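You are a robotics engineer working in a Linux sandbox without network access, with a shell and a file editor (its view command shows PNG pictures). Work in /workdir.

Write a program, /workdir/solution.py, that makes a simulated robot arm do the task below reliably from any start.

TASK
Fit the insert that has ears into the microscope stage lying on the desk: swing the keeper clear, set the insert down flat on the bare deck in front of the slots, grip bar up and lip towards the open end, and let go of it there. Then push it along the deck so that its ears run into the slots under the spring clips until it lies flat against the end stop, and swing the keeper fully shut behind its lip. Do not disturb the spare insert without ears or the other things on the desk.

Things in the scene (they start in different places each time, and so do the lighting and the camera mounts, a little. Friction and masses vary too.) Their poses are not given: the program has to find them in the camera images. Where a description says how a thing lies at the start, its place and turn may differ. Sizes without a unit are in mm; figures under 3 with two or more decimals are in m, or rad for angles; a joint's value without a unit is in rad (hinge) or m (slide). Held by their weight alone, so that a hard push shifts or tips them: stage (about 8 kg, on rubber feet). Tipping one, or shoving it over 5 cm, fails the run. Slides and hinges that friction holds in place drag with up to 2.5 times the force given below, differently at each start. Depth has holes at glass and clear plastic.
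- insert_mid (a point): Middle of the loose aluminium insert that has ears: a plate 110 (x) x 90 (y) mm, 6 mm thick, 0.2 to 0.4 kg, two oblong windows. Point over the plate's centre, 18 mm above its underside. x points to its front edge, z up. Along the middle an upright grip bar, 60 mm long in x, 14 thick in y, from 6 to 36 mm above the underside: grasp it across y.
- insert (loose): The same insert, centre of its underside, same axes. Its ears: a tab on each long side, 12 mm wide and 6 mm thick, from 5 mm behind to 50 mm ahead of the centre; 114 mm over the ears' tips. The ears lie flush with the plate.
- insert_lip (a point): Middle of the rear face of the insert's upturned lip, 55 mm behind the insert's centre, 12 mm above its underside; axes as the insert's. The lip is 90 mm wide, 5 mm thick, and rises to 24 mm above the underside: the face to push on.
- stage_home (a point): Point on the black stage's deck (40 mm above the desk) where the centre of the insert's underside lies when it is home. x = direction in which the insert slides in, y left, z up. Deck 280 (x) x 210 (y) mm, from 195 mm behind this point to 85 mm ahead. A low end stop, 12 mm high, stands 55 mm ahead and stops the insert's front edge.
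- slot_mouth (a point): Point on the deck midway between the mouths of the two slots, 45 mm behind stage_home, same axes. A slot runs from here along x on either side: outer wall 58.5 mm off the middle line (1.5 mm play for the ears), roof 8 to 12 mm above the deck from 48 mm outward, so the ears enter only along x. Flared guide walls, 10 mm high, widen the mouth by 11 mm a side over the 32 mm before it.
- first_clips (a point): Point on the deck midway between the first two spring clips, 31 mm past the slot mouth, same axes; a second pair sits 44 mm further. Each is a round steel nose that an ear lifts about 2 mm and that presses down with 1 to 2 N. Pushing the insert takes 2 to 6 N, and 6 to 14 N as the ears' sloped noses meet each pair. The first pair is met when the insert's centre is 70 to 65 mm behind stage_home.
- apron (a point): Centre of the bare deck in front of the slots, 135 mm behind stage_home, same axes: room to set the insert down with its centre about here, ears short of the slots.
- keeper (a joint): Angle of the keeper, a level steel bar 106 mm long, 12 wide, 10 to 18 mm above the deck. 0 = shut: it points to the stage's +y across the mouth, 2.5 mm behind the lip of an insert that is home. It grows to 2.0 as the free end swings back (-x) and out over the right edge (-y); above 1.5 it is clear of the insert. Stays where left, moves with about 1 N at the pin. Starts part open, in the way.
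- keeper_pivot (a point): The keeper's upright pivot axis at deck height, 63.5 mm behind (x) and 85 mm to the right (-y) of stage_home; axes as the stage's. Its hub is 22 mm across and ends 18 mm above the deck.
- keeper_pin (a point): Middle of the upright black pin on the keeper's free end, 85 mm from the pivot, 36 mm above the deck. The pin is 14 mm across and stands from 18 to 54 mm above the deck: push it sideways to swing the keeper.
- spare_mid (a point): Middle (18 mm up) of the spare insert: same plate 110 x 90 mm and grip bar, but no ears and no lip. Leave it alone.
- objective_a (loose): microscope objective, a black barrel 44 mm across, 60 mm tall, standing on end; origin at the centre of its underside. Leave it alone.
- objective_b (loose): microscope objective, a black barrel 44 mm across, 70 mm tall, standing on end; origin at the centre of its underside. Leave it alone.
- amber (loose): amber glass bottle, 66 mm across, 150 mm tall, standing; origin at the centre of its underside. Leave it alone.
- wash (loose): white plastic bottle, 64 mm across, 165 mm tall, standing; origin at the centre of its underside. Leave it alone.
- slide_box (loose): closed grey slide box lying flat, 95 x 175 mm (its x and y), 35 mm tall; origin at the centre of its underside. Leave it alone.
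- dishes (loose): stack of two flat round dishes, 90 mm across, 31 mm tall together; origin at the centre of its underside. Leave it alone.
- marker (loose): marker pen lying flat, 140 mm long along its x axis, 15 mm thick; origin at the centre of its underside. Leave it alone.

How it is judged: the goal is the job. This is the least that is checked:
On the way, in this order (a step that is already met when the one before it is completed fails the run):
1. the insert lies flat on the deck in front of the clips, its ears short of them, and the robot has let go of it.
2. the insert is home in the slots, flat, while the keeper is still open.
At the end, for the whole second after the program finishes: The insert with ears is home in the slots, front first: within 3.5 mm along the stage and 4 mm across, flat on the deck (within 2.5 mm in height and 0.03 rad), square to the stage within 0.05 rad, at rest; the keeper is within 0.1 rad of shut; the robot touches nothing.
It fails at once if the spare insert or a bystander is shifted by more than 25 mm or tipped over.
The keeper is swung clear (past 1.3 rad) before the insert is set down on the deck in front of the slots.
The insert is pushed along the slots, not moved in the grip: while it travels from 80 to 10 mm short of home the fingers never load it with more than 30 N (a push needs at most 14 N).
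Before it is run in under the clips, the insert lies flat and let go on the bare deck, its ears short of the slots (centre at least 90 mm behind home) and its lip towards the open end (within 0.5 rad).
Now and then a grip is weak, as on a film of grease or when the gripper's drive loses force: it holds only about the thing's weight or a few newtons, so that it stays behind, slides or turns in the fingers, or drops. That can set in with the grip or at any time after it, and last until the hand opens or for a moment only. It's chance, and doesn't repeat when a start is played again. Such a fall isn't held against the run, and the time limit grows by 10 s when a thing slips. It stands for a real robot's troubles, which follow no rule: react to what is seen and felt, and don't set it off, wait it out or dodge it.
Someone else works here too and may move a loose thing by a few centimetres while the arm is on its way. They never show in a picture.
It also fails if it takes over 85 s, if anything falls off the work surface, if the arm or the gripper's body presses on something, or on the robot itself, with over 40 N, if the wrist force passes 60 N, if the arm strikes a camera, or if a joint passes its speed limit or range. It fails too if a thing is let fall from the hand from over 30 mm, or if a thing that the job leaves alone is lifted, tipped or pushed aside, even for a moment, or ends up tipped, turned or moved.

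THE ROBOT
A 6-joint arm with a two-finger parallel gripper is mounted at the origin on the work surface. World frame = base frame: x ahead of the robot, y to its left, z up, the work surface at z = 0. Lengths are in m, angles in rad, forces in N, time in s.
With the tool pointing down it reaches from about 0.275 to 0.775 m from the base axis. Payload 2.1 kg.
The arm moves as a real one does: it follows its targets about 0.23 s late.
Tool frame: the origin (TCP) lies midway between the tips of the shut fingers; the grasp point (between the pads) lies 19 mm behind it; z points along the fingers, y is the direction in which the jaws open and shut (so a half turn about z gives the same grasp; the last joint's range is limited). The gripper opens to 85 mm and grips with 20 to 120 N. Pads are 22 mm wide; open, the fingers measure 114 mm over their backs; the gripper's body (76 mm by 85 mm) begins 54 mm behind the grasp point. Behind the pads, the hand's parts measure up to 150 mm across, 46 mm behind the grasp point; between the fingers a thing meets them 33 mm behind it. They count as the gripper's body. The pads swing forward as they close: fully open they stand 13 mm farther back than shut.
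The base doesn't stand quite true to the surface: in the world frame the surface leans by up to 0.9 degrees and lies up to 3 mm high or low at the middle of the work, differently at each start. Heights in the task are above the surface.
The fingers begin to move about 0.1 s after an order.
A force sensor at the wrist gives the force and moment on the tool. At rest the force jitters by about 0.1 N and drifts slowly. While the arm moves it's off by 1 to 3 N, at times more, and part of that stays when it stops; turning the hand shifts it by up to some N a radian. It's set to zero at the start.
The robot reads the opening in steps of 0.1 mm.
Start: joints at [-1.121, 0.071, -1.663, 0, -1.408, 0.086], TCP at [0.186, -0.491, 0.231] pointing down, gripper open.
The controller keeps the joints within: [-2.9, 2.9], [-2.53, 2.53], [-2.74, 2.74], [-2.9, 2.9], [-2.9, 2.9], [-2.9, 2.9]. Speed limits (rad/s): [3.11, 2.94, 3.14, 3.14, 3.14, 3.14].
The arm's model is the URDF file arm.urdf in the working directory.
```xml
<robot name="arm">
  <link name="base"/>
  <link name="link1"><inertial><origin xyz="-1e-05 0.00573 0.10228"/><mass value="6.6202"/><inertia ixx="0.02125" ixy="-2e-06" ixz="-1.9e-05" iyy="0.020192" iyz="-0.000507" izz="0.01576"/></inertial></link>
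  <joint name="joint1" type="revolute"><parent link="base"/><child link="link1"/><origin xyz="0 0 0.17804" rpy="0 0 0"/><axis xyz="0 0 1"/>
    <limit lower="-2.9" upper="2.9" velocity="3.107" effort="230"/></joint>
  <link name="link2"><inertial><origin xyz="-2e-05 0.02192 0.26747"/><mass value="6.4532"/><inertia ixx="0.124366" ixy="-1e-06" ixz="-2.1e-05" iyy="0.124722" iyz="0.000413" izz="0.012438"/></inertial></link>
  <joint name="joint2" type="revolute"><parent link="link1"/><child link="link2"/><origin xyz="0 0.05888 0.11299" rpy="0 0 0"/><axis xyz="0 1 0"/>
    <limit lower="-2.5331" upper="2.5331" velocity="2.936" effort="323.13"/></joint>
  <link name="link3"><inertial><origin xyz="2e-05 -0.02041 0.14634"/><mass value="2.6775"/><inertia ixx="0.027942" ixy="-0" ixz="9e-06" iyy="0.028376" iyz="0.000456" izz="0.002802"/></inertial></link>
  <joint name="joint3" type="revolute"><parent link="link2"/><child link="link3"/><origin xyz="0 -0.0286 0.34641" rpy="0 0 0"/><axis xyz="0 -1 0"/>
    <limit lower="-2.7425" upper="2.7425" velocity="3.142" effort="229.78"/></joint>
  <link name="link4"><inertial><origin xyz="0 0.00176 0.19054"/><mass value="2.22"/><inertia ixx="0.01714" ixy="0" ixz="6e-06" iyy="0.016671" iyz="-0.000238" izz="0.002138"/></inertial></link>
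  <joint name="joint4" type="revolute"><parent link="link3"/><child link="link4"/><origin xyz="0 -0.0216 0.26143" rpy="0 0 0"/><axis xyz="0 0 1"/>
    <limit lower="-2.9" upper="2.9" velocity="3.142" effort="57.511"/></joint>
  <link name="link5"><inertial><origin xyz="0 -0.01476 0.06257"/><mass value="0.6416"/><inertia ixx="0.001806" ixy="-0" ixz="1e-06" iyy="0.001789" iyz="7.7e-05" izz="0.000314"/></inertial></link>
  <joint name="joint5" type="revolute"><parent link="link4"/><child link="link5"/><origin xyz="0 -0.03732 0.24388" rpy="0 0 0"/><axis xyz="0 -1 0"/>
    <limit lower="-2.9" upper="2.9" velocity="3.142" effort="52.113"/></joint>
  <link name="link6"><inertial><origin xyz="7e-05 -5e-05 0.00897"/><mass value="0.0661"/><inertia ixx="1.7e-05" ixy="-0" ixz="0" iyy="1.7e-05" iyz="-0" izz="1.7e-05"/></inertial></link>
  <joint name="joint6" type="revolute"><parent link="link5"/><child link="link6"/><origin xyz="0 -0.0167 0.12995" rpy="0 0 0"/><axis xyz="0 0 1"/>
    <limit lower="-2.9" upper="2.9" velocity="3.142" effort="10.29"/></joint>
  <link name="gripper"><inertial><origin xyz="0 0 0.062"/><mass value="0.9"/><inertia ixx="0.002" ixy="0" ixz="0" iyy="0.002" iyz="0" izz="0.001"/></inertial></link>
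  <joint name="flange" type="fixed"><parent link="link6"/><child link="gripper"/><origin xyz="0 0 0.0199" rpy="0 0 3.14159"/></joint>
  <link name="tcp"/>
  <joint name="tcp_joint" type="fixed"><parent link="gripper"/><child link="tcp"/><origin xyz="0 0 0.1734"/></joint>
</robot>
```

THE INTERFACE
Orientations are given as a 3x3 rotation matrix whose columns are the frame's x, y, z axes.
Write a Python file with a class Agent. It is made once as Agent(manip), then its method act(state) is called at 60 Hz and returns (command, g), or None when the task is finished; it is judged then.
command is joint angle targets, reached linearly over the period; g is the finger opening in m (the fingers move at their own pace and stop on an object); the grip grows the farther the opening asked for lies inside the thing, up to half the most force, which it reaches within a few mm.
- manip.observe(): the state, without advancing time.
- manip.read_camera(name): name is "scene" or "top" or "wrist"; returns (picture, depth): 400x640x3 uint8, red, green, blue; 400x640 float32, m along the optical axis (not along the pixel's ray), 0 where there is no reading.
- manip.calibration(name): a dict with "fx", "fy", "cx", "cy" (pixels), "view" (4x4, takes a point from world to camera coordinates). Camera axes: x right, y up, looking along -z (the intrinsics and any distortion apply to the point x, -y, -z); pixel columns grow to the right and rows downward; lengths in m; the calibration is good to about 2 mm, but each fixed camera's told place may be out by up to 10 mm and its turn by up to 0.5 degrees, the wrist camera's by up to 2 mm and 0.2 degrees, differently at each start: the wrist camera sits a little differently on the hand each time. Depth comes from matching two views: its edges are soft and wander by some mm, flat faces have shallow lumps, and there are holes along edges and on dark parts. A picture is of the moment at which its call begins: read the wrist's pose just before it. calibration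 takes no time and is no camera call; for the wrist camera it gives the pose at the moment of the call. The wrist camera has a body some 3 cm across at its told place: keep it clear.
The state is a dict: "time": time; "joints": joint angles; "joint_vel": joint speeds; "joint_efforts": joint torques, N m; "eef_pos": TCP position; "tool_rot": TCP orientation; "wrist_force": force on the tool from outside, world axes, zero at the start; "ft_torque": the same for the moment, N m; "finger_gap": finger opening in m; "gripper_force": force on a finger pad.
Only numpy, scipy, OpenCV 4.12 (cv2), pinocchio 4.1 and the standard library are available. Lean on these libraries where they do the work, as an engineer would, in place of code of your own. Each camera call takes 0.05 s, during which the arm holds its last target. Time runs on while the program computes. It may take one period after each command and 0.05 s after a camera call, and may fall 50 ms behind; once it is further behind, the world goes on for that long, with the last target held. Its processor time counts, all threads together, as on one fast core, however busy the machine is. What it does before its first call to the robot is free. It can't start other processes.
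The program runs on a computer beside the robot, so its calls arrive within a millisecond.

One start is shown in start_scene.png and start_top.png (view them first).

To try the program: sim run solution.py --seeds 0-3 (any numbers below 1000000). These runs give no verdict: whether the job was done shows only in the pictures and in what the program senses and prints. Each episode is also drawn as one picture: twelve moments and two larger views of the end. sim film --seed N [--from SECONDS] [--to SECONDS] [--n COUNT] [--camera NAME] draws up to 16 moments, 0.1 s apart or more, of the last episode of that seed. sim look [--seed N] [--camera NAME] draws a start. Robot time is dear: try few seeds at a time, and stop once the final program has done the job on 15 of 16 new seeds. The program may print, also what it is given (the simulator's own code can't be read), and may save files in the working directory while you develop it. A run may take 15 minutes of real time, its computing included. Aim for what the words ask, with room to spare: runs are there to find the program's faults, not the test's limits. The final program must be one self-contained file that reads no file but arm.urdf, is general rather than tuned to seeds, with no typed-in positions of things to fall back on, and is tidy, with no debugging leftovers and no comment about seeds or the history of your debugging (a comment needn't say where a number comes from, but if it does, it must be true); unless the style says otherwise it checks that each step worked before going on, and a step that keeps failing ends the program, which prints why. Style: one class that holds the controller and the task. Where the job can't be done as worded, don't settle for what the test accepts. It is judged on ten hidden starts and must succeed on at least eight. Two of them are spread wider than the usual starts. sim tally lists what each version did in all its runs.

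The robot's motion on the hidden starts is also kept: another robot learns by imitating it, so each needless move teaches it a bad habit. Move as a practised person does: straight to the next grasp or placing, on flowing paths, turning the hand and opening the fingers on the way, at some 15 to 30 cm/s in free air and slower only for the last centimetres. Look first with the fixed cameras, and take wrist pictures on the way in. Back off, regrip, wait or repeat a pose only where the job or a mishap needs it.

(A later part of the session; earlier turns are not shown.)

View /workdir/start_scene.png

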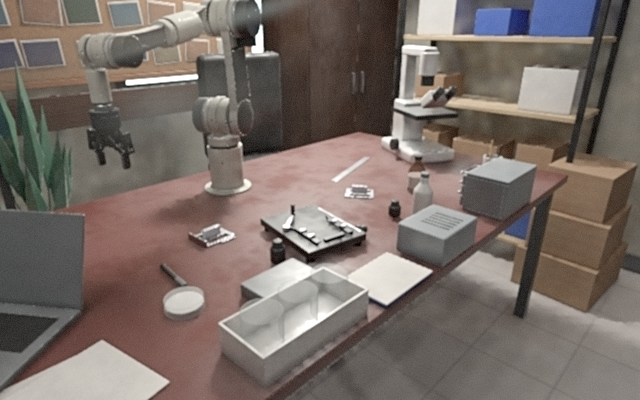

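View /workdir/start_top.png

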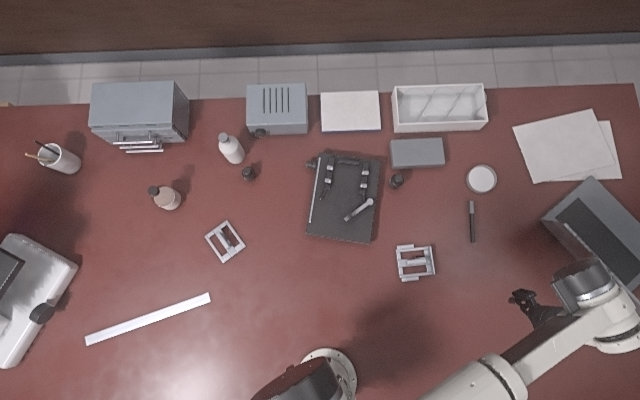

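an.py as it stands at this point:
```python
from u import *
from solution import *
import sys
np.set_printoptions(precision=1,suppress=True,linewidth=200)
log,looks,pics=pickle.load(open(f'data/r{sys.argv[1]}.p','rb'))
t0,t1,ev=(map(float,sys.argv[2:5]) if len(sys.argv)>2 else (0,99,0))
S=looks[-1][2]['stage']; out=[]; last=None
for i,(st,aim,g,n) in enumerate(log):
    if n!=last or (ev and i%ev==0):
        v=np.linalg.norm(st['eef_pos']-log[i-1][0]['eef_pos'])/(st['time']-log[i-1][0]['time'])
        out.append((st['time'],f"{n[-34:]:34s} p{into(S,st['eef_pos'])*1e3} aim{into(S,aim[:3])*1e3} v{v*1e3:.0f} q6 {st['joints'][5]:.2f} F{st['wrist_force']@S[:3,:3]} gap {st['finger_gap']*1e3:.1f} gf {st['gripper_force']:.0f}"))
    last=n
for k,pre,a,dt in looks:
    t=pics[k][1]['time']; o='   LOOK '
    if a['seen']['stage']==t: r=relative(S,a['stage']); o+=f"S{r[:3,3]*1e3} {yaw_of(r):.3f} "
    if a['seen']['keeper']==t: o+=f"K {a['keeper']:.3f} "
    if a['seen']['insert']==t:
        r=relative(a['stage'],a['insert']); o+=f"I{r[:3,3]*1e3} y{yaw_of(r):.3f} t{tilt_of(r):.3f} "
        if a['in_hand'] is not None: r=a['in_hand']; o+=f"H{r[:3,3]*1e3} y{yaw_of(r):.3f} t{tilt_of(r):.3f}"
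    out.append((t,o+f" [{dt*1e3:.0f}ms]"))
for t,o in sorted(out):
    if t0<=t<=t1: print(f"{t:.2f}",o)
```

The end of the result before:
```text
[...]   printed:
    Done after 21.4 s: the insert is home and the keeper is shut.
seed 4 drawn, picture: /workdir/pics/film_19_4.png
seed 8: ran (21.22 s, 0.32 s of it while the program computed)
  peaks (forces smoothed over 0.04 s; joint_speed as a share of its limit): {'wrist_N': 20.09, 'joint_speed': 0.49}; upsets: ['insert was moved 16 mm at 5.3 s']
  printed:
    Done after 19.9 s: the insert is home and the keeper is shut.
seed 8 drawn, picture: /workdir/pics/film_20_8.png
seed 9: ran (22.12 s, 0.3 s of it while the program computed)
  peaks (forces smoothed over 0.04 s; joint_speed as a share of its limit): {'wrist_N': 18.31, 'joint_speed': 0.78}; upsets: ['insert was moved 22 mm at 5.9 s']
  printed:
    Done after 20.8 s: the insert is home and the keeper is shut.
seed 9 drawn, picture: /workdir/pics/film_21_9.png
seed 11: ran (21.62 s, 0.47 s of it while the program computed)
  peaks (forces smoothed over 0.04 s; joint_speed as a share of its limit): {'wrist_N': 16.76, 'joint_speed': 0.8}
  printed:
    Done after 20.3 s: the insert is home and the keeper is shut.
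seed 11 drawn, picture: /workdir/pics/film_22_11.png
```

```bash
cd /workdir; python an.py 3 6.5 12.5 6; echo; python an.py 9 4.5 9 12; echo; python an.py 4 9 15 0;  for s in 1 3 4 8 9 11; do python an.py $s | grep LOOK | tail -1; done
```

View /workdir/pics/film_18_3.png

```text
6.50 grasp_insert/settle/wait           p[-321.6 -340.5    6.9] aim[-321.2 -340.6  -28.3] v94 q6 -2.45 F[-0.9 -0.6  0.2] gap 40.0 gf 0
6.57 grasp_insert/settle/wait           p[-321.6 -340.7    0.7] aim[-321.2 -340.6  -28.3] v90 q6 -2.45 F[-0.6  0.1 -0. ] gap 40.0 gf 0
6.67 grasp_insert/settle/wait           p[-321.7 -340.9   -8.3] aim[-321.2 -340.6  -28.3] v89 q6 -2.45 F[-0.1  0.6 -0.5] gap 40.0 gf 0
6.77 grasp_insert/settle/wait           p[-321.8 -340.9  -16.8] aim[-321.2 -340.6  -28.3] v80 q6 -2.45 F[ 0.4  0.7 -0.1] gap 40.0 gf 0
6.87 grasp_insert/settle/wait           p[-321.9 -340.8  -23.2] aim[-321.2 -340.6  -28.3] v50 q6 -2.45 F[-0.4 -0.5 -1.4] gap 40.0 gf 0
6.90 grasp_insert/wait                  p[-321.9 -340.7  -24.6] aim[-321.2 -340.6  -28.3] v39 q6 -2.45 F[-0.4 -0.3 -1.3] gap 40.0 gf 0
6.97 grasp_insert/wait                  p[-321.7 -340.8  -26.3] aim[-321.2 -340.6  -28.3] v19 q6 -2.45 F[-0.5  0.  -0.8] gap 40.0 gf 0
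7.07 grasp_insert/wait                  p[-321.3 -340.8  -27.3] aim[-321.2 -340.6  -28.3] v6 q6 -2.45 F[-0.5 -0.9 -0.2] gap 31.7 gf 0
7.17 grasp_insert/wait                  p[-321.1 -340.9  -27.6] aim[-321.2 -340.6  -28.3] v3 q6 -2.45 F[-0.7 -0.9 -0.5] gap 16.8 gf 0
7.20 place_insert/rise_to               p[-320.9 -341.   -27.5] aim[-321.2 -340.6  -25.7] v14 q6 -2.45 F[ 0.5 -4.3  3.6] gap 12.8 gf 61
7.27 place_insert/rise_to               p[-320.9 -341.   -27.5] aim[-321.1 -340.6  -15. ] v0 q6 -2.45 F[-2.5  1.6 14.9] gap 12.8 gf 63
7.30    LOOK I[-322.8 -337.8  -39.7] y1.679 t0.003 H[  0.2   0.4 -11.8] y-0.006 t0.001 [23ms]
7.42 place_insert/rise_to               p[-320.9 -341.   -27.5] aim[-321.1 -340.6    9. ] v1 q6 -2.45 F[-0.6 -0.4  4.7] gap 12.8 gf 62
7.52 place_insert/rise_to               p[-321.5 -340.3  -26.5] aim[-321.  -340.6   25. ] v34 q6 -2.45 F[ 0.7 -0.7 -3. ] gap 13.7 gf 12
7.60    LOOK I[-323.8 -337.1  -39.7] y1.684 t0.004 H[ -0.7   0.  -17.9] y-0.002 t0.005 [24ms]
7.67 place_insert/rise_to               p[-322.  -339.4  -13.5] aim[-321.  -340.6   49. ] v133 q6 -2.45 F[-1.7 -1.6 -1.2] gap 13.8 gf 7
7.77 place_insert/rise_to               p[-320.7 -340.3    1.5] aim[-321.  -340.7   65. ] v155 q6 -2.45 F[-0.7 -1.4 -0.4] gap 8.6 gf 0
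7.78 recover                            p[-320.6 -340.4    4.1] aim[-321.  -340.7   65. ] v156 q6 -2.45 F[-1.7 -1.9 -0.1] gap 6.0 gf 0
7.87 recover                            p[-320.2 -340.6   17.1] aim[-321.  -340.7   65. ] v156 q6 -2.45 F[-1.2 -1.9  0.5] gap 0.0 gf 0
7.97 recover                            p[-320.1 -340.6   32.7] aim[-321.  -340.7   65. ] v155 q6 -2.45 F[-1.2 -0.4  0.1] gap 10.9 gf 0
7.98    LOOK I[-323.2 -337.   -39.7] y1.685 t0.003  [25ms]
8.12 recover                            p[-320.  -341.    53.2] aim[-321.  -340.7   65. ] v108 q6 -2.45 F[-0.2 -1.3  1. ] gap 33.2 gf 0
8.22 recover                            p[-320.2 -341.    60.4] aim[-321.  -340.7   65. ] v47 q6 -2.45 F[-1.3 -0.6 -0.5] gap 40.0 gf 0
8.28    LOOK I[-322.9 -337.   -39.8] y1.690 t0.003  [29ms]
8.37 recover                            p[-320.9 -340.5   63.3] aim[-321.  -340.7   65. ] v9 q6 -2.45 F[-0.5 -0.8 -0.2] gap 40.0 gf 0
8.38 grasp_insert/glide                 p[-321.  -340.5   63.4] aim[-321.  -340.6   62.3] v8 q6 -2.45 F[-0.6 -0.8 -0. ] gap 40.0 gf 0
8.47 grasp_insert/glide                 p[-321.1 -340.4   63.8] aim[-321.1 -340.4   49. ] v5 q6 -2.45 F[-0.4 -0.7 -0.5] gap 40.0 gf 0
8.57 grasp_insert/glide                 p[-321.1 -340.5   64.2] aim[-321.2 -340.1   33. ] v2 q6 -2.45 F[-0.4 -0.6 -0.8] gap 40.0 gf 0
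8.58    LOOK I[-323.  -337.   -39.8] y1.695 t0.004  [24ms]
8.72 grasp_insert/glide                 p[-320.2 -341.4   62.5] aim[-321.3 -339.8   14.7] v39 q6 -2.45 F[-0.6 -0.5 -0.3] gap 40.0 gf 0
8.82 grasp_insert/glide                 p[-320.4 -341.5   54.2] aim[-321.4 -339.8    5.7] v113 q6 -2.45 F[-0.6 -0.4 -0.1] gap 40.0 gf 0
8.88    LOOK I[-322.7 -336.8  -39.8] y1.685 t0.002  [31ms]
8.97 grasp_insert/glide                 p[-321.5 -340.4   33.7] aim[-321.3 -339.8   -7.8] v141 q6 -2.46 F[ 1.3 -0.9 -1.6] gap 40.0 gf 0
9.07 grasp_insert/glide                 p[-321.8 -339.8   21.2] aim[-321.3 -339.8  -16.8] v111 q6 -2.46 F[ 0.4  0.5 -0.6] gap 40.0 gf 0
9.17 grasp_insert/glide                 p[-321.5 -339.8   11.2] aim[-321.2 -339.8  -25.8] v95 q6 -2.46 F[ 0.3 -0.2  0.5] gap 40.0 gf 0
9.18    LOOK I[-322.8 -337.1  -39.8] y1.685 t0.003  [26ms]
9.23 grasp_insert/settle/wait           p[-321.4 -339.9    5.1] aim[-321.3 -340.1  -28.3] v92 q6 -2.46 F[-0.3  0.1 -0.5] gap 40.0 gf 0
9.32 grasp_insert/settle/wait           p[-321.3 -340.    -2.6] aim[-321.3 -340.1  -28.3] v90 q6 -2.46 F[-1.1 -1.5 -0.4] gap 40.0 gf 0
9.42 grasp_insert/settle/wait           p[-321.4 -340.2  -11.4] aim[-321.3 -340.1  -28.3] v87 q6 -2.46 F[-1.6  0.  -0.1] gap 40.0 gf 0
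9.52 grasp_insert/settle/wait           p[-321.5 -340.   -19.4] aim[-321.3 -340.1  -28.3] v72 q6 -2.45 F[-0.2 -1.1  0.1] gap 40.0 gf 0
9.62 grasp_insert/wait                  p[-321.6 -339.9  -24.7] aim[-321.3 -340.1  -28.3] v38 q6 -2.45 F[-0.8 -0.6 -0.4] gap 40.0 gf 0
9.72 grasp_insert/wait                  p[-321.4 -340.   -26.8] aim[-321.3 -340.1  -28.3] v13 q6 -2.45 F[-0.5 -0.7 -0.4] gap 40.0 gf 0
9.82 grasp_insert/wait                  p[-321.2 -340.2  -27.4] aim[-321.3 -340.1  -28.3] v4 q6 -2.45 F[-0.3 -0.5 -0.4] gap 26.7 gf 0
9.92 place_insert/rise_to               p[-321.  -340.4  -27.5] aim[-321.2 -340.1  -25.7] v14 q6 -2.45 F[ 0.3 -3.   4.2] gap 12.8 gf 61
10.02    LOOK I[-322.7 -337.1  -39.7] y1.688 t0.002 H[  0.4   0.2 -11.8] y0.003 t0.003 [22ms]
10.07 place_insert/rise_to               p[-321.  -340.4  -27.5] aim[-321.2 -340.1   -1.7] v0 q6 -2.45 F[-2.7  2.1 15.4] gap 12.8 gf 63
10.17 place_insert/rise_to               p[-321.  -340.4  -27.4] aim[-321.2 -340.1   14.3] v2 q6 -2.45 F[-0.5 -1.4 -0.7] gap 12.8 gf 61
10.27 place_insert/rise_to               p[-322.  -339.3  -25. ] aim[-321.1 -340.1   30.3] v51 q6 -2.45 F[ 0.1 -1.5 -3.5] gap 12.8 gf 61
10.32    LOOK I[-324.5 -335.5  -33.8] y1.683 t0.004 H[  0.2   0.4 -11.8] y-0.002 t0.001 [24ms]
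10.42 place_insert/rise_to               p[-321.8 -339.    -8.9] aim[-321.1 -340.1   54.3] v150 q6 -2.45 F[-2.  -1.1 -4.7] gap 12.8 gf 61
10.52 place_insert/rise_to               p[-320.6 -339.8    6.5] aim[-321.  -340.1   70.3] v156 q6 -2.45 F[-1.2  0.2 -2.8] gap 12.8 gf 61
10.60 place_insert/glide                 p[-320.4 -339.9   19.6] aim[-318.8 -336.2   81. ] v156 q6 -2.45 F[-0.7 -1.4 -3.2] gap 12.8 gf 61
10.62    LOOK I[-322.4 -336.7   10. ] y1.680 t0.004 H[  0.3   0.4 -11.7] y-0.005 t0.001 [24ms]
10.67 place_insert/glide                 p[-320.3 -340.    30.1] aim[-310.2 -320.4   81.1] v157 q6 -2.45 F[-1.  -0.6 -4.1] gap 12.8 gf 61
10.77 place_insert/glide                 p[-320.2 -340.    46. ] aim[-297.2 -296.7   81.1] v155 q6 -2.45 F[-1.  -0.5 -4.1] gap 12.8 gf 61
10.87 place_insert/glide                 p[-319.7 -338.9   60.7] aim[-284.1 -273.1   81.2] v139 q6 -2.44 F[-1.3 -1.3 -2.9] gap 12.8 gf 61
10.92    LOOK I[-320.3 -333.3   54.5] y1.656 t0.002 H[  0.2   0.2 -11.9] y-0.000 t0.004 [21ms]
11.02 place_insert/glide                 p[-311.6 -325.9   76. ] aim[-264.6 -237.6   81.3] v183 q6 -2.33 F[-0.5 -1.4 -1.9] gap 12.8 gf 61
11.12 place_insert/glide                 p[-301.7 -308.4   80.2] aim[-251.6 -213.9   81.4] v227 q6 -2.21 F[-0.2 -0.1 -4. ] gap 12.8 gf 61
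11.22    LOOK I[-291.3 -283.5   69.5] y1.405 t0.005 H[  0.3   0.2 -11.8] y-0.003 t0.001 [25ms]
11.27 place_insert/glide                 p[-283.4 -275.2   82.1] aim[-232.1 -178.4   81.5] v261 q6 -1.98 F[-1.7 -0.6 -4.2] gap 12.8 gf 61
11.37 place_insert/glide                 p[-270.3 -251.7   82.6] aim[-219.1 -154.8   81.5] v262 q6 -1.81 F[ 0.8  0.3 -2.1] gap 12.8 gf 61
11.47 place_insert/glide                 p[-257.5 -228.6   82.9] aim[-206.1 -131.1   81.6] v268 q6 -1.64 F[-2.6 -0.8 -3.4] gap 12.8 gf 61
11.52    LOOK I[-251.5 -214.1   70.7] y1.063 t0.003 H[  0.2  -0.5 -11.8] y-0.001 t0.001 [25ms]
11.62 place_insert/glide                 p[-237.7 -192.7   83. ] aim[-186.6  -95.6   81.7] v279 q6 -1.38 F[ 0.9  0.6 -3.8] gap 12.8 gf 61
11.72 place_insert/glide                 p[-225.4 -169.2   82.9] aim[-173.7  -71.9   81.8] v264 q6 -1.21 F[-1.2  1.  -3.4] gap 12.8 gf 61
11.82    LOOK K 1.685 I[-212.9 -143.    71.1] y0.704 t0.003 H[  0.3  -0.1 -11.8] y-0.008 t0.001 [33ms]
11.87 place_insert/glide                 p[-206.  -133.8   83.3] aim[-154.2  -36.4   81.9] v271 q6 -0.95 F[ 2.4  0.8 -4.6] gap 12.8 gf 61
11.97 place_insert/glide                 p[-192.8 -109.8   83.4] aim[-141.2  -12.7   82. ] v263 q6 -0.78 F[-0.1  1.1 -4.8] gap 12.8 gf 61
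12.03 place_insert/press                 p[-184.4  -94.3   83.5] aim[-135.3   -2.    79.3] v268 q6 -0.67 F[ 0.5 -0.7 -4. ] gap 12.8 gf 61
12.07 place_insert/press                 p[-180.1  -86.5   83.5] aim[-135.3   -2.    74. ] v269 q6 -0.61 F[-0.9 -0.9 -3.8] gap 12.8 gf 61
12.12    LOOK S[ 0.1 -0.7 -0.3] 0.010 I[-174.3  -71.9   71.4] y0.347 t0.006 H[  0.4   0.  -11.9] y-0.008 t0.002 [38ms]
12.22 place_insert/press                 p[-160.5  -50.7   83.6] aim[-135.3   -2.    50. ] v274 q6 -0.36 F[-1.5 -0.8 -0.7] gap 12.8 gf 61
12.32 place_insert/press                 p[-149.1  -29.3   82.3] aim[-135.3   -2.1   37.1] v218 q6 -0.22 F[-1.   1.3 -2.1] gap 12.8 gf 61
12.42    LOOK S[-0.8 -0.9 -0.3] -0.007 K 1.762 I[-140.2  -13.8   64.7] y0.099 t0.004 H[  0.2   0.2 -11.8] y0.011 t0.001 [36ms]
12.47 place_insert/press                 p[-138.7   -9.4   71.6] aim[-135.5   -1.6   25.5] v146 q6 -0.09 F[-0.7  0.6 -3. ] gap 12.8 gf 61

4.55 open_keeper/glide                  p[-148.5  -71.3   39.7] aim[-150.6  -83.8   70.9] v97 q6 -0.21 F[-0.4  2.5  0.2] gap -0.0 gf 1
4.67    LOOK S[ 2.3 -1.5  0.5] 0.010 K 1.688  [24ms]
4.72 grasp_insert/glide                 p[-151.1  -81.6   46.3] aim[-147.8  -78.9   86.9] v75 q6 -0.35 F[ 1.4  1.  -1.7] gap -0.0 gf 1
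4.80 grasp_insert/glide                 p[-151.2  -83.3   53.7] aim[-143.1  -56.9   86.7] v96 q6 -0.38 F[-0.2 -0.2 -1.1] gap 0.0 gf 0
4.97    LOOK S[ 2.2 -1.9  0.4] 0.001 K 1.716  [25ms]
5.05 grasp_insert/glide                 p[-148.1  -77.5   78.5] aim[-128.9    9.1   86.2] v121 q6 -0.34 F[-0.3 -1.1 -1.1] gap 33.2 gf 0
5.25 grasp_insert/glide                 p[-139.6  -43.5   85.6] aim[-117.6   61.9   85.9] v236 q6 -0.07 F[-0.3 -2.  -0.2] gap 40.0 gf 0
5.27    LOOK S[ 1.  -1.1  0.3] 0.006 K 1.708 I[-75.2 255.3 -40.7] y-1.759 t0.002  [27ms]
5.50 grasp_insert/glide                 p[-125.4   19.5   87.1] aim[-103.2  127.8   85.5] v265 q6 0.42 F[-3.3  2.2  0.3] gap 40.0 gf 0
5.57    LOOK S[ 0.8 -1.3  0.2] 0.010 K 1.681 I[-74.3 256.  -40.6] y-1.757 t0.001  [29ms]
5.75 grasp_insert/glide                 p[-111.1   85.3   86.9] aim[-89.  193.8  85. ] v263 q6 0.94 F[ 0.2 -2.  -0. ] gap 40.0 gf 0
5.87    LOOK S[ 0.4 -0.8  0.2] 0.000  [30ms]
6.00 grasp_insert/confirm/wait          p[-96.7 151.5  86.6] aim[-76.1 254.2  84.6] v266 q6 1.45 F[ 1.8 -0.3 -0. ] gap 40.0 gf 0
6.17    LOOK I[-95.7 247.4 -40.6] y-1.743 t0.002  [32ms]
6.22 grasp_insert/glide                 p[-84.7 207.8  86.2] aim[-79.1 253.   74.4] v264 q6 1.87 F[ 1.   1.6 -1.4] gap 40.0 gf 0
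6.25 grasp_insert/glide                 p[-83.  216.1  86.1] aim[-80.6 252.4  69.3] v248 q6 1.93 F[ 0.6  1.1 -0.4] gap 40.0 gf 0
6.45 grasp_insert/glide                 p[-78.2 246.5  83.2] aim[-89.6 248.8  38.8] v75 q6 2.14 F[-0.4  0.2 -0.3] gap 40.0 gf 0
6.47    LOOK I[-97.1 247.8 -40.4] y-1.744 t0.002  [18ms]
6.70 grasp_insert/glide                 p[-82.6 250.6  61.8] aim[-96.6 247.    9.3] v145 q6 2.20 F[ 0.8 -0.5 -0.7] gap 40.0 gf 0
6.77    LOOK I[-96.5 247.5 -40.4] y-1.759 t0.001  [19ms]
6.95 grasp_insert/glide                 p[-93.3 247.6  26.8] aim[-96.4 246.8 -13.2] v122 q6 2.20 F[-0.4 -0.6  0. ] gap 40.0 gf 0
7.07    LOOK I[-96.7 247.6 -40.4] y-1.746 t0.001  [19ms]
7.15 grasp_insert/settle/wait           p[-95.7 247.1   6. ] aim[-96.3 246.8 -29.2] v99 q6 2.21 F[ 0.2 -1.5 -0.7] gap 40.0 gf 0
7.20 grasp_insert/settle/wait           p[-96.  247.    1.2] aim[-96.3 246.8 -29.2] v94 q6 2.21 F[ 0.5 -1.  -1.1] gap 40.0 gf 0
7.40 grasp_insert/settle/wait           p[-96.3 246.9 -16.7] aim[-96.3 246.8 -29.2] v83 q6 2.21 F[-0.2 -0.9  0. ] gap 40.0 gf 0
7.55 grasp_insert/wait                  p[-96.6 246.8 -25.6] aim[-96.3 246.8 -29.2] v37 q6 2.21 F[-0.5  0.  -0.4] gap 40.0 gf 0
7.60 grasp_insert/wait                  p[-96.6 246.8 -26.9] aim[-96.3 246.8 -29.2] v22 q6 2.21 F[-0.5 -0.1 -0.5] gap 40.0 gf 0
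7.80 grasp_insert/wait                  p[-96.2 247.1 -28.4] aim[-96.3 246.8 -29.2] v3 q6 2.21 F[-0.1 -0.2 -0.4] gap 19.2 gf 0
7.85 place_insert/rise_to               p[-96.  247.2 -28.3] aim[-96.3 246.8 -26.5] v13 q6 2.21 F[1.8 0.5 3.4] gap 12.9 gf 61
7.95    LOOK I[-96.8 247.9 -40.3] y-1.746 t0.003 H[  0.3  -0.5 -11.8] y-0.000 t0.003 [19ms]
8.05 place_insert/rise_to               p[-95.9 247.2 -28.3] aim[-96.3 246.8   5.5] v0 q6 2.21 F[-3.  -0.4 13.4] gap 12.9 gf 63
8.25    LOOK I[-99.2 246.9 -34.6] y-1.747 t0.009 H[  0.3  -0.7 -11.9] y-0.002 t0.004 [19ms]
8.30 place_insert/rise_to               p[-98.  246.3 -16.9] aim[-96.3 246.8  45.5] v104 q6 2.21 F[-0.1 -0.8 -3.2] gap 12.9 gf 61
8.38 place_insert/glide                 p[-96.9 246.8  -4.6] aim[-97.  242.3  56.2] v155 q6 2.21 F[-0.  -0.8 -3.9] gap 12.9 gf 61
8.50 place_insert/glide                 p[-96.1 247.1  13.5] aim[-101.9  211.2   56.3] v156 q6 2.21 F[-1.1  0.5 -1.8] gap 12.9 gf 61
8.55    LOOK I[-96.8 247.7   9.2] y-1.753 t0.003 H[  0.3  -0.3 -11.9] y-0.008 t0.003 [22ms]
8.75 place_insert/glide                 p[-96.6 238.3  47.6] aim[-112.3  144.5   56.5] v144 q6 2.11 F[-0.8  1.7 -1.7] gap 12.9 gf 61
8.85    LOOK I[-100.2  222.2   41.6] y-1.543 t0.001 H[  0.2  -0.7 -11.8] y0.003 t0.002 [27ms]
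9.00 place_insert/glide                 p[-104.5  185.6   57. ] aim[-122.6   77.8   56.7] v250 q6 1.66 F[-0.2  0.7 -3.2] gap 12.9 gf 61

9.03    LOOK I[ -18.6 -346.6   69. ] y-0.206 t0.002 H[ -0.2   0.9 -11.9] y0.001 t0.002 [28ms]
9.32    LOOK S[-1.8 -0.3  0.5] -0.000 I[ -43.5 -271.2   70.8] y-0.173 t0.001 H[ -0.2   0.5 -11.9] y-0.011 t0.001 [31ms]
9.62    LOOK S[-1.8 -0.2  0.2] -0.004 K 1.765 I[ -68.9 -195.7   70.9] y-0.106 t0.002 H[ -0.4  -0.4 -11.8] y0.007 t0.002 [28ms]
9.93    LOOK S[-1.7 -0.1  0. ] -0.003 I[ -94.5 -118.8   71.3] y-0.061 t0.003 H[ -0.1  -0.2 -12. ] y0.005 t0.002 [26ms]
10.01 place_insert/press                 p[-103.4  -96.8   83.5] aim[-136.5    0.5   79.6] v281 q6 0.27 F[ 0.5 -1.  -1.3] gap 12.9 gf 62
10.22    LOOK S[-0.5 -0.3 -0.2] 0.004 K 1.636 I[-121.3  -41.    71.3] y-0.032 t0.002 H[ -0.3   0.4 -11.9] y-0.000 t0.001 [32ms]
10.53    LOOK S[-0.3 -0.9 -0.3] -0.001 K 1.685 I[-134.4   -2.1   49.6] y-0.007 t0.003 H[ -0.2  -0.1 -11.9] y-0.002 t0.001 [28ms]
10.82    LOOK S[-0.3 -1.4 -0.2] -0.004 K 1.684 I[-135.6   -0.8   17. ] y-0.003 t0.003 H[ -0.1  -0.1 -11.9] y-0.003 t0.001 [29ms]
11.12    LOOK S[-0.4 -1.3 -0.3] -0.005 K 1.687 I[-135.1    0.2    5.4] y0.003 t0.002 H[ -0.3   0.3 -11.9] y-0.002 t0.002 [30ms]
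11.43    LOOK S[-0.6 -1.2 -0.3] -0.000 K 1.679 I[-134.8    1.     1.3] y-0.001 t0.002 H[ -0.1   0.3 -11.9] y-0.001 t0.001 [29ms]
11.62 place_insert/wait                  p[-135.1   -0.6   11.7] aim[-135.1   -0.6   11.7] v1 q6 0.42 F[-1.8  1.3  9.9] gap 12.9 gf 63
11.72    LOOK S[-0.2 -1.1 -0.2] -0.002 K 1.684 I[-135.1    0.6   -0.2] y0.002 t0.001  [29ms]
11.78 place_insert/glide                 p[-134.8   -0.5   11.5] aim[-135.2   -0.5   17.7] v5 q6 0.42 F[ 1.   0.4 -0.4] gap 18.8 gf 0
12.03    LOOK S[-0.7 -1.3 -0.2] -0.005 K 1.687 I[-134.6    0.3   -0.1] y0.003 t0.001  [29ms]
12.07 push_home/glide                    p[-136.2   -1.1   13. ] aim[-145.9   -0.2   37.8] v23 q6 0.42 F[ 1.   0.3 -0.6] gap 40.0 gf 0
12.32    LOOK S[-0.1 -1.4 -0.2] -0.002 K 1.680 I[-135.1    0.5   -0.1] y0.004 t0.001  [33ms]
12.62    LOOK S[ 0.8 -1.2 -0.4] -0.003 K 1.679 I[-136.     0.4   -0.2] y0.005 t0.001  [33ms]
12.93    LOOK K 1.684 I[-136.     0.3   -0.2] y0.001 t0.001  [33ms]
13.22    LOOK K 1.686 I[-136.     0.5   -0.2] y0.004 t0.002  [37ms]
13.43 push_home/press                    p[-205.2   -0.7    5.7] aim[-182.2   -0.6    5. ] v56 q6 0.49 F[ 1.   1.2 -0. ] gap 40.0 gf 0
13.53    LOOK K 1.685 I[-134.6    0.1   -0.2] y0.005 t0.001 H[65.7  0.1 -5.5] y0.005 t0.002 [32ms]
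13.82    LOOK S[ 0.2 -0.9  0. ] 0.002 K 1.679 I[-117.     0.5   -0.2] y0.002 t0.004 H[65.4  0.1 -5.2] y0.007 t0.001 [35ms]
14.12    LOOK S[-0.2 -1.2 -0.2] -0.001 K 1.683 I[-98.9  -0.   -0.2] y-0.008 t0.002 H[65.4 -0.4 -5.2] y-0.006 t0.001 [28ms]
14.43    LOOK S[ 0.2 -0.9 -0.2] -0.002 K 1.685 I[-81.1   0.1  -0.1] y-0.002 t0.001 H[65.7  0.2 -5.1] y-0.001 t0.001 [32ms]
14.72    LOOK S[-0.6 -0.9 -0.1] 0.002 K 1.679 I[-62.6   0.3  -0.1] y0.002 t0.002 H[65.4  0.1 -5.1] y0.006 t0.001 [38ms]
18.99    LOOK S[ 0. -0.  0.] -0.000 K 0.015 I[-0.5 -0.9 -0.1] y-0.006 t0.002  [29ms]
23.52    LOOK S[ 0. -0.  0.] 0.000 K 0.021 I[-0.7 -0.6 -0.1] y-0.010 t0.002  [34ms]
21.32    LOOK S[0. 0. 0.] 0.000 K 0.015 I[-0.6 -0.2 -0.1] y0.002 t0.001  [29ms]
19.82    LOOK S[-0.  0.  0.] 0.000 K 0.011 I[-0.5 -1.2 -0.1] y-0.008 t0.000  [38ms]
20.55    LOOK S[-0. -0.  0.] -0.000 K 0.011 I[-0.2 -0.2 -0.1] y-0.001 t0.005  [32ms]
20.22    LOOK S[ 0. -0.  0.] -0.000 K 0.018 I[-0.9 -1.4 -0.1] y-0.003 t0.002  [29ms]
```

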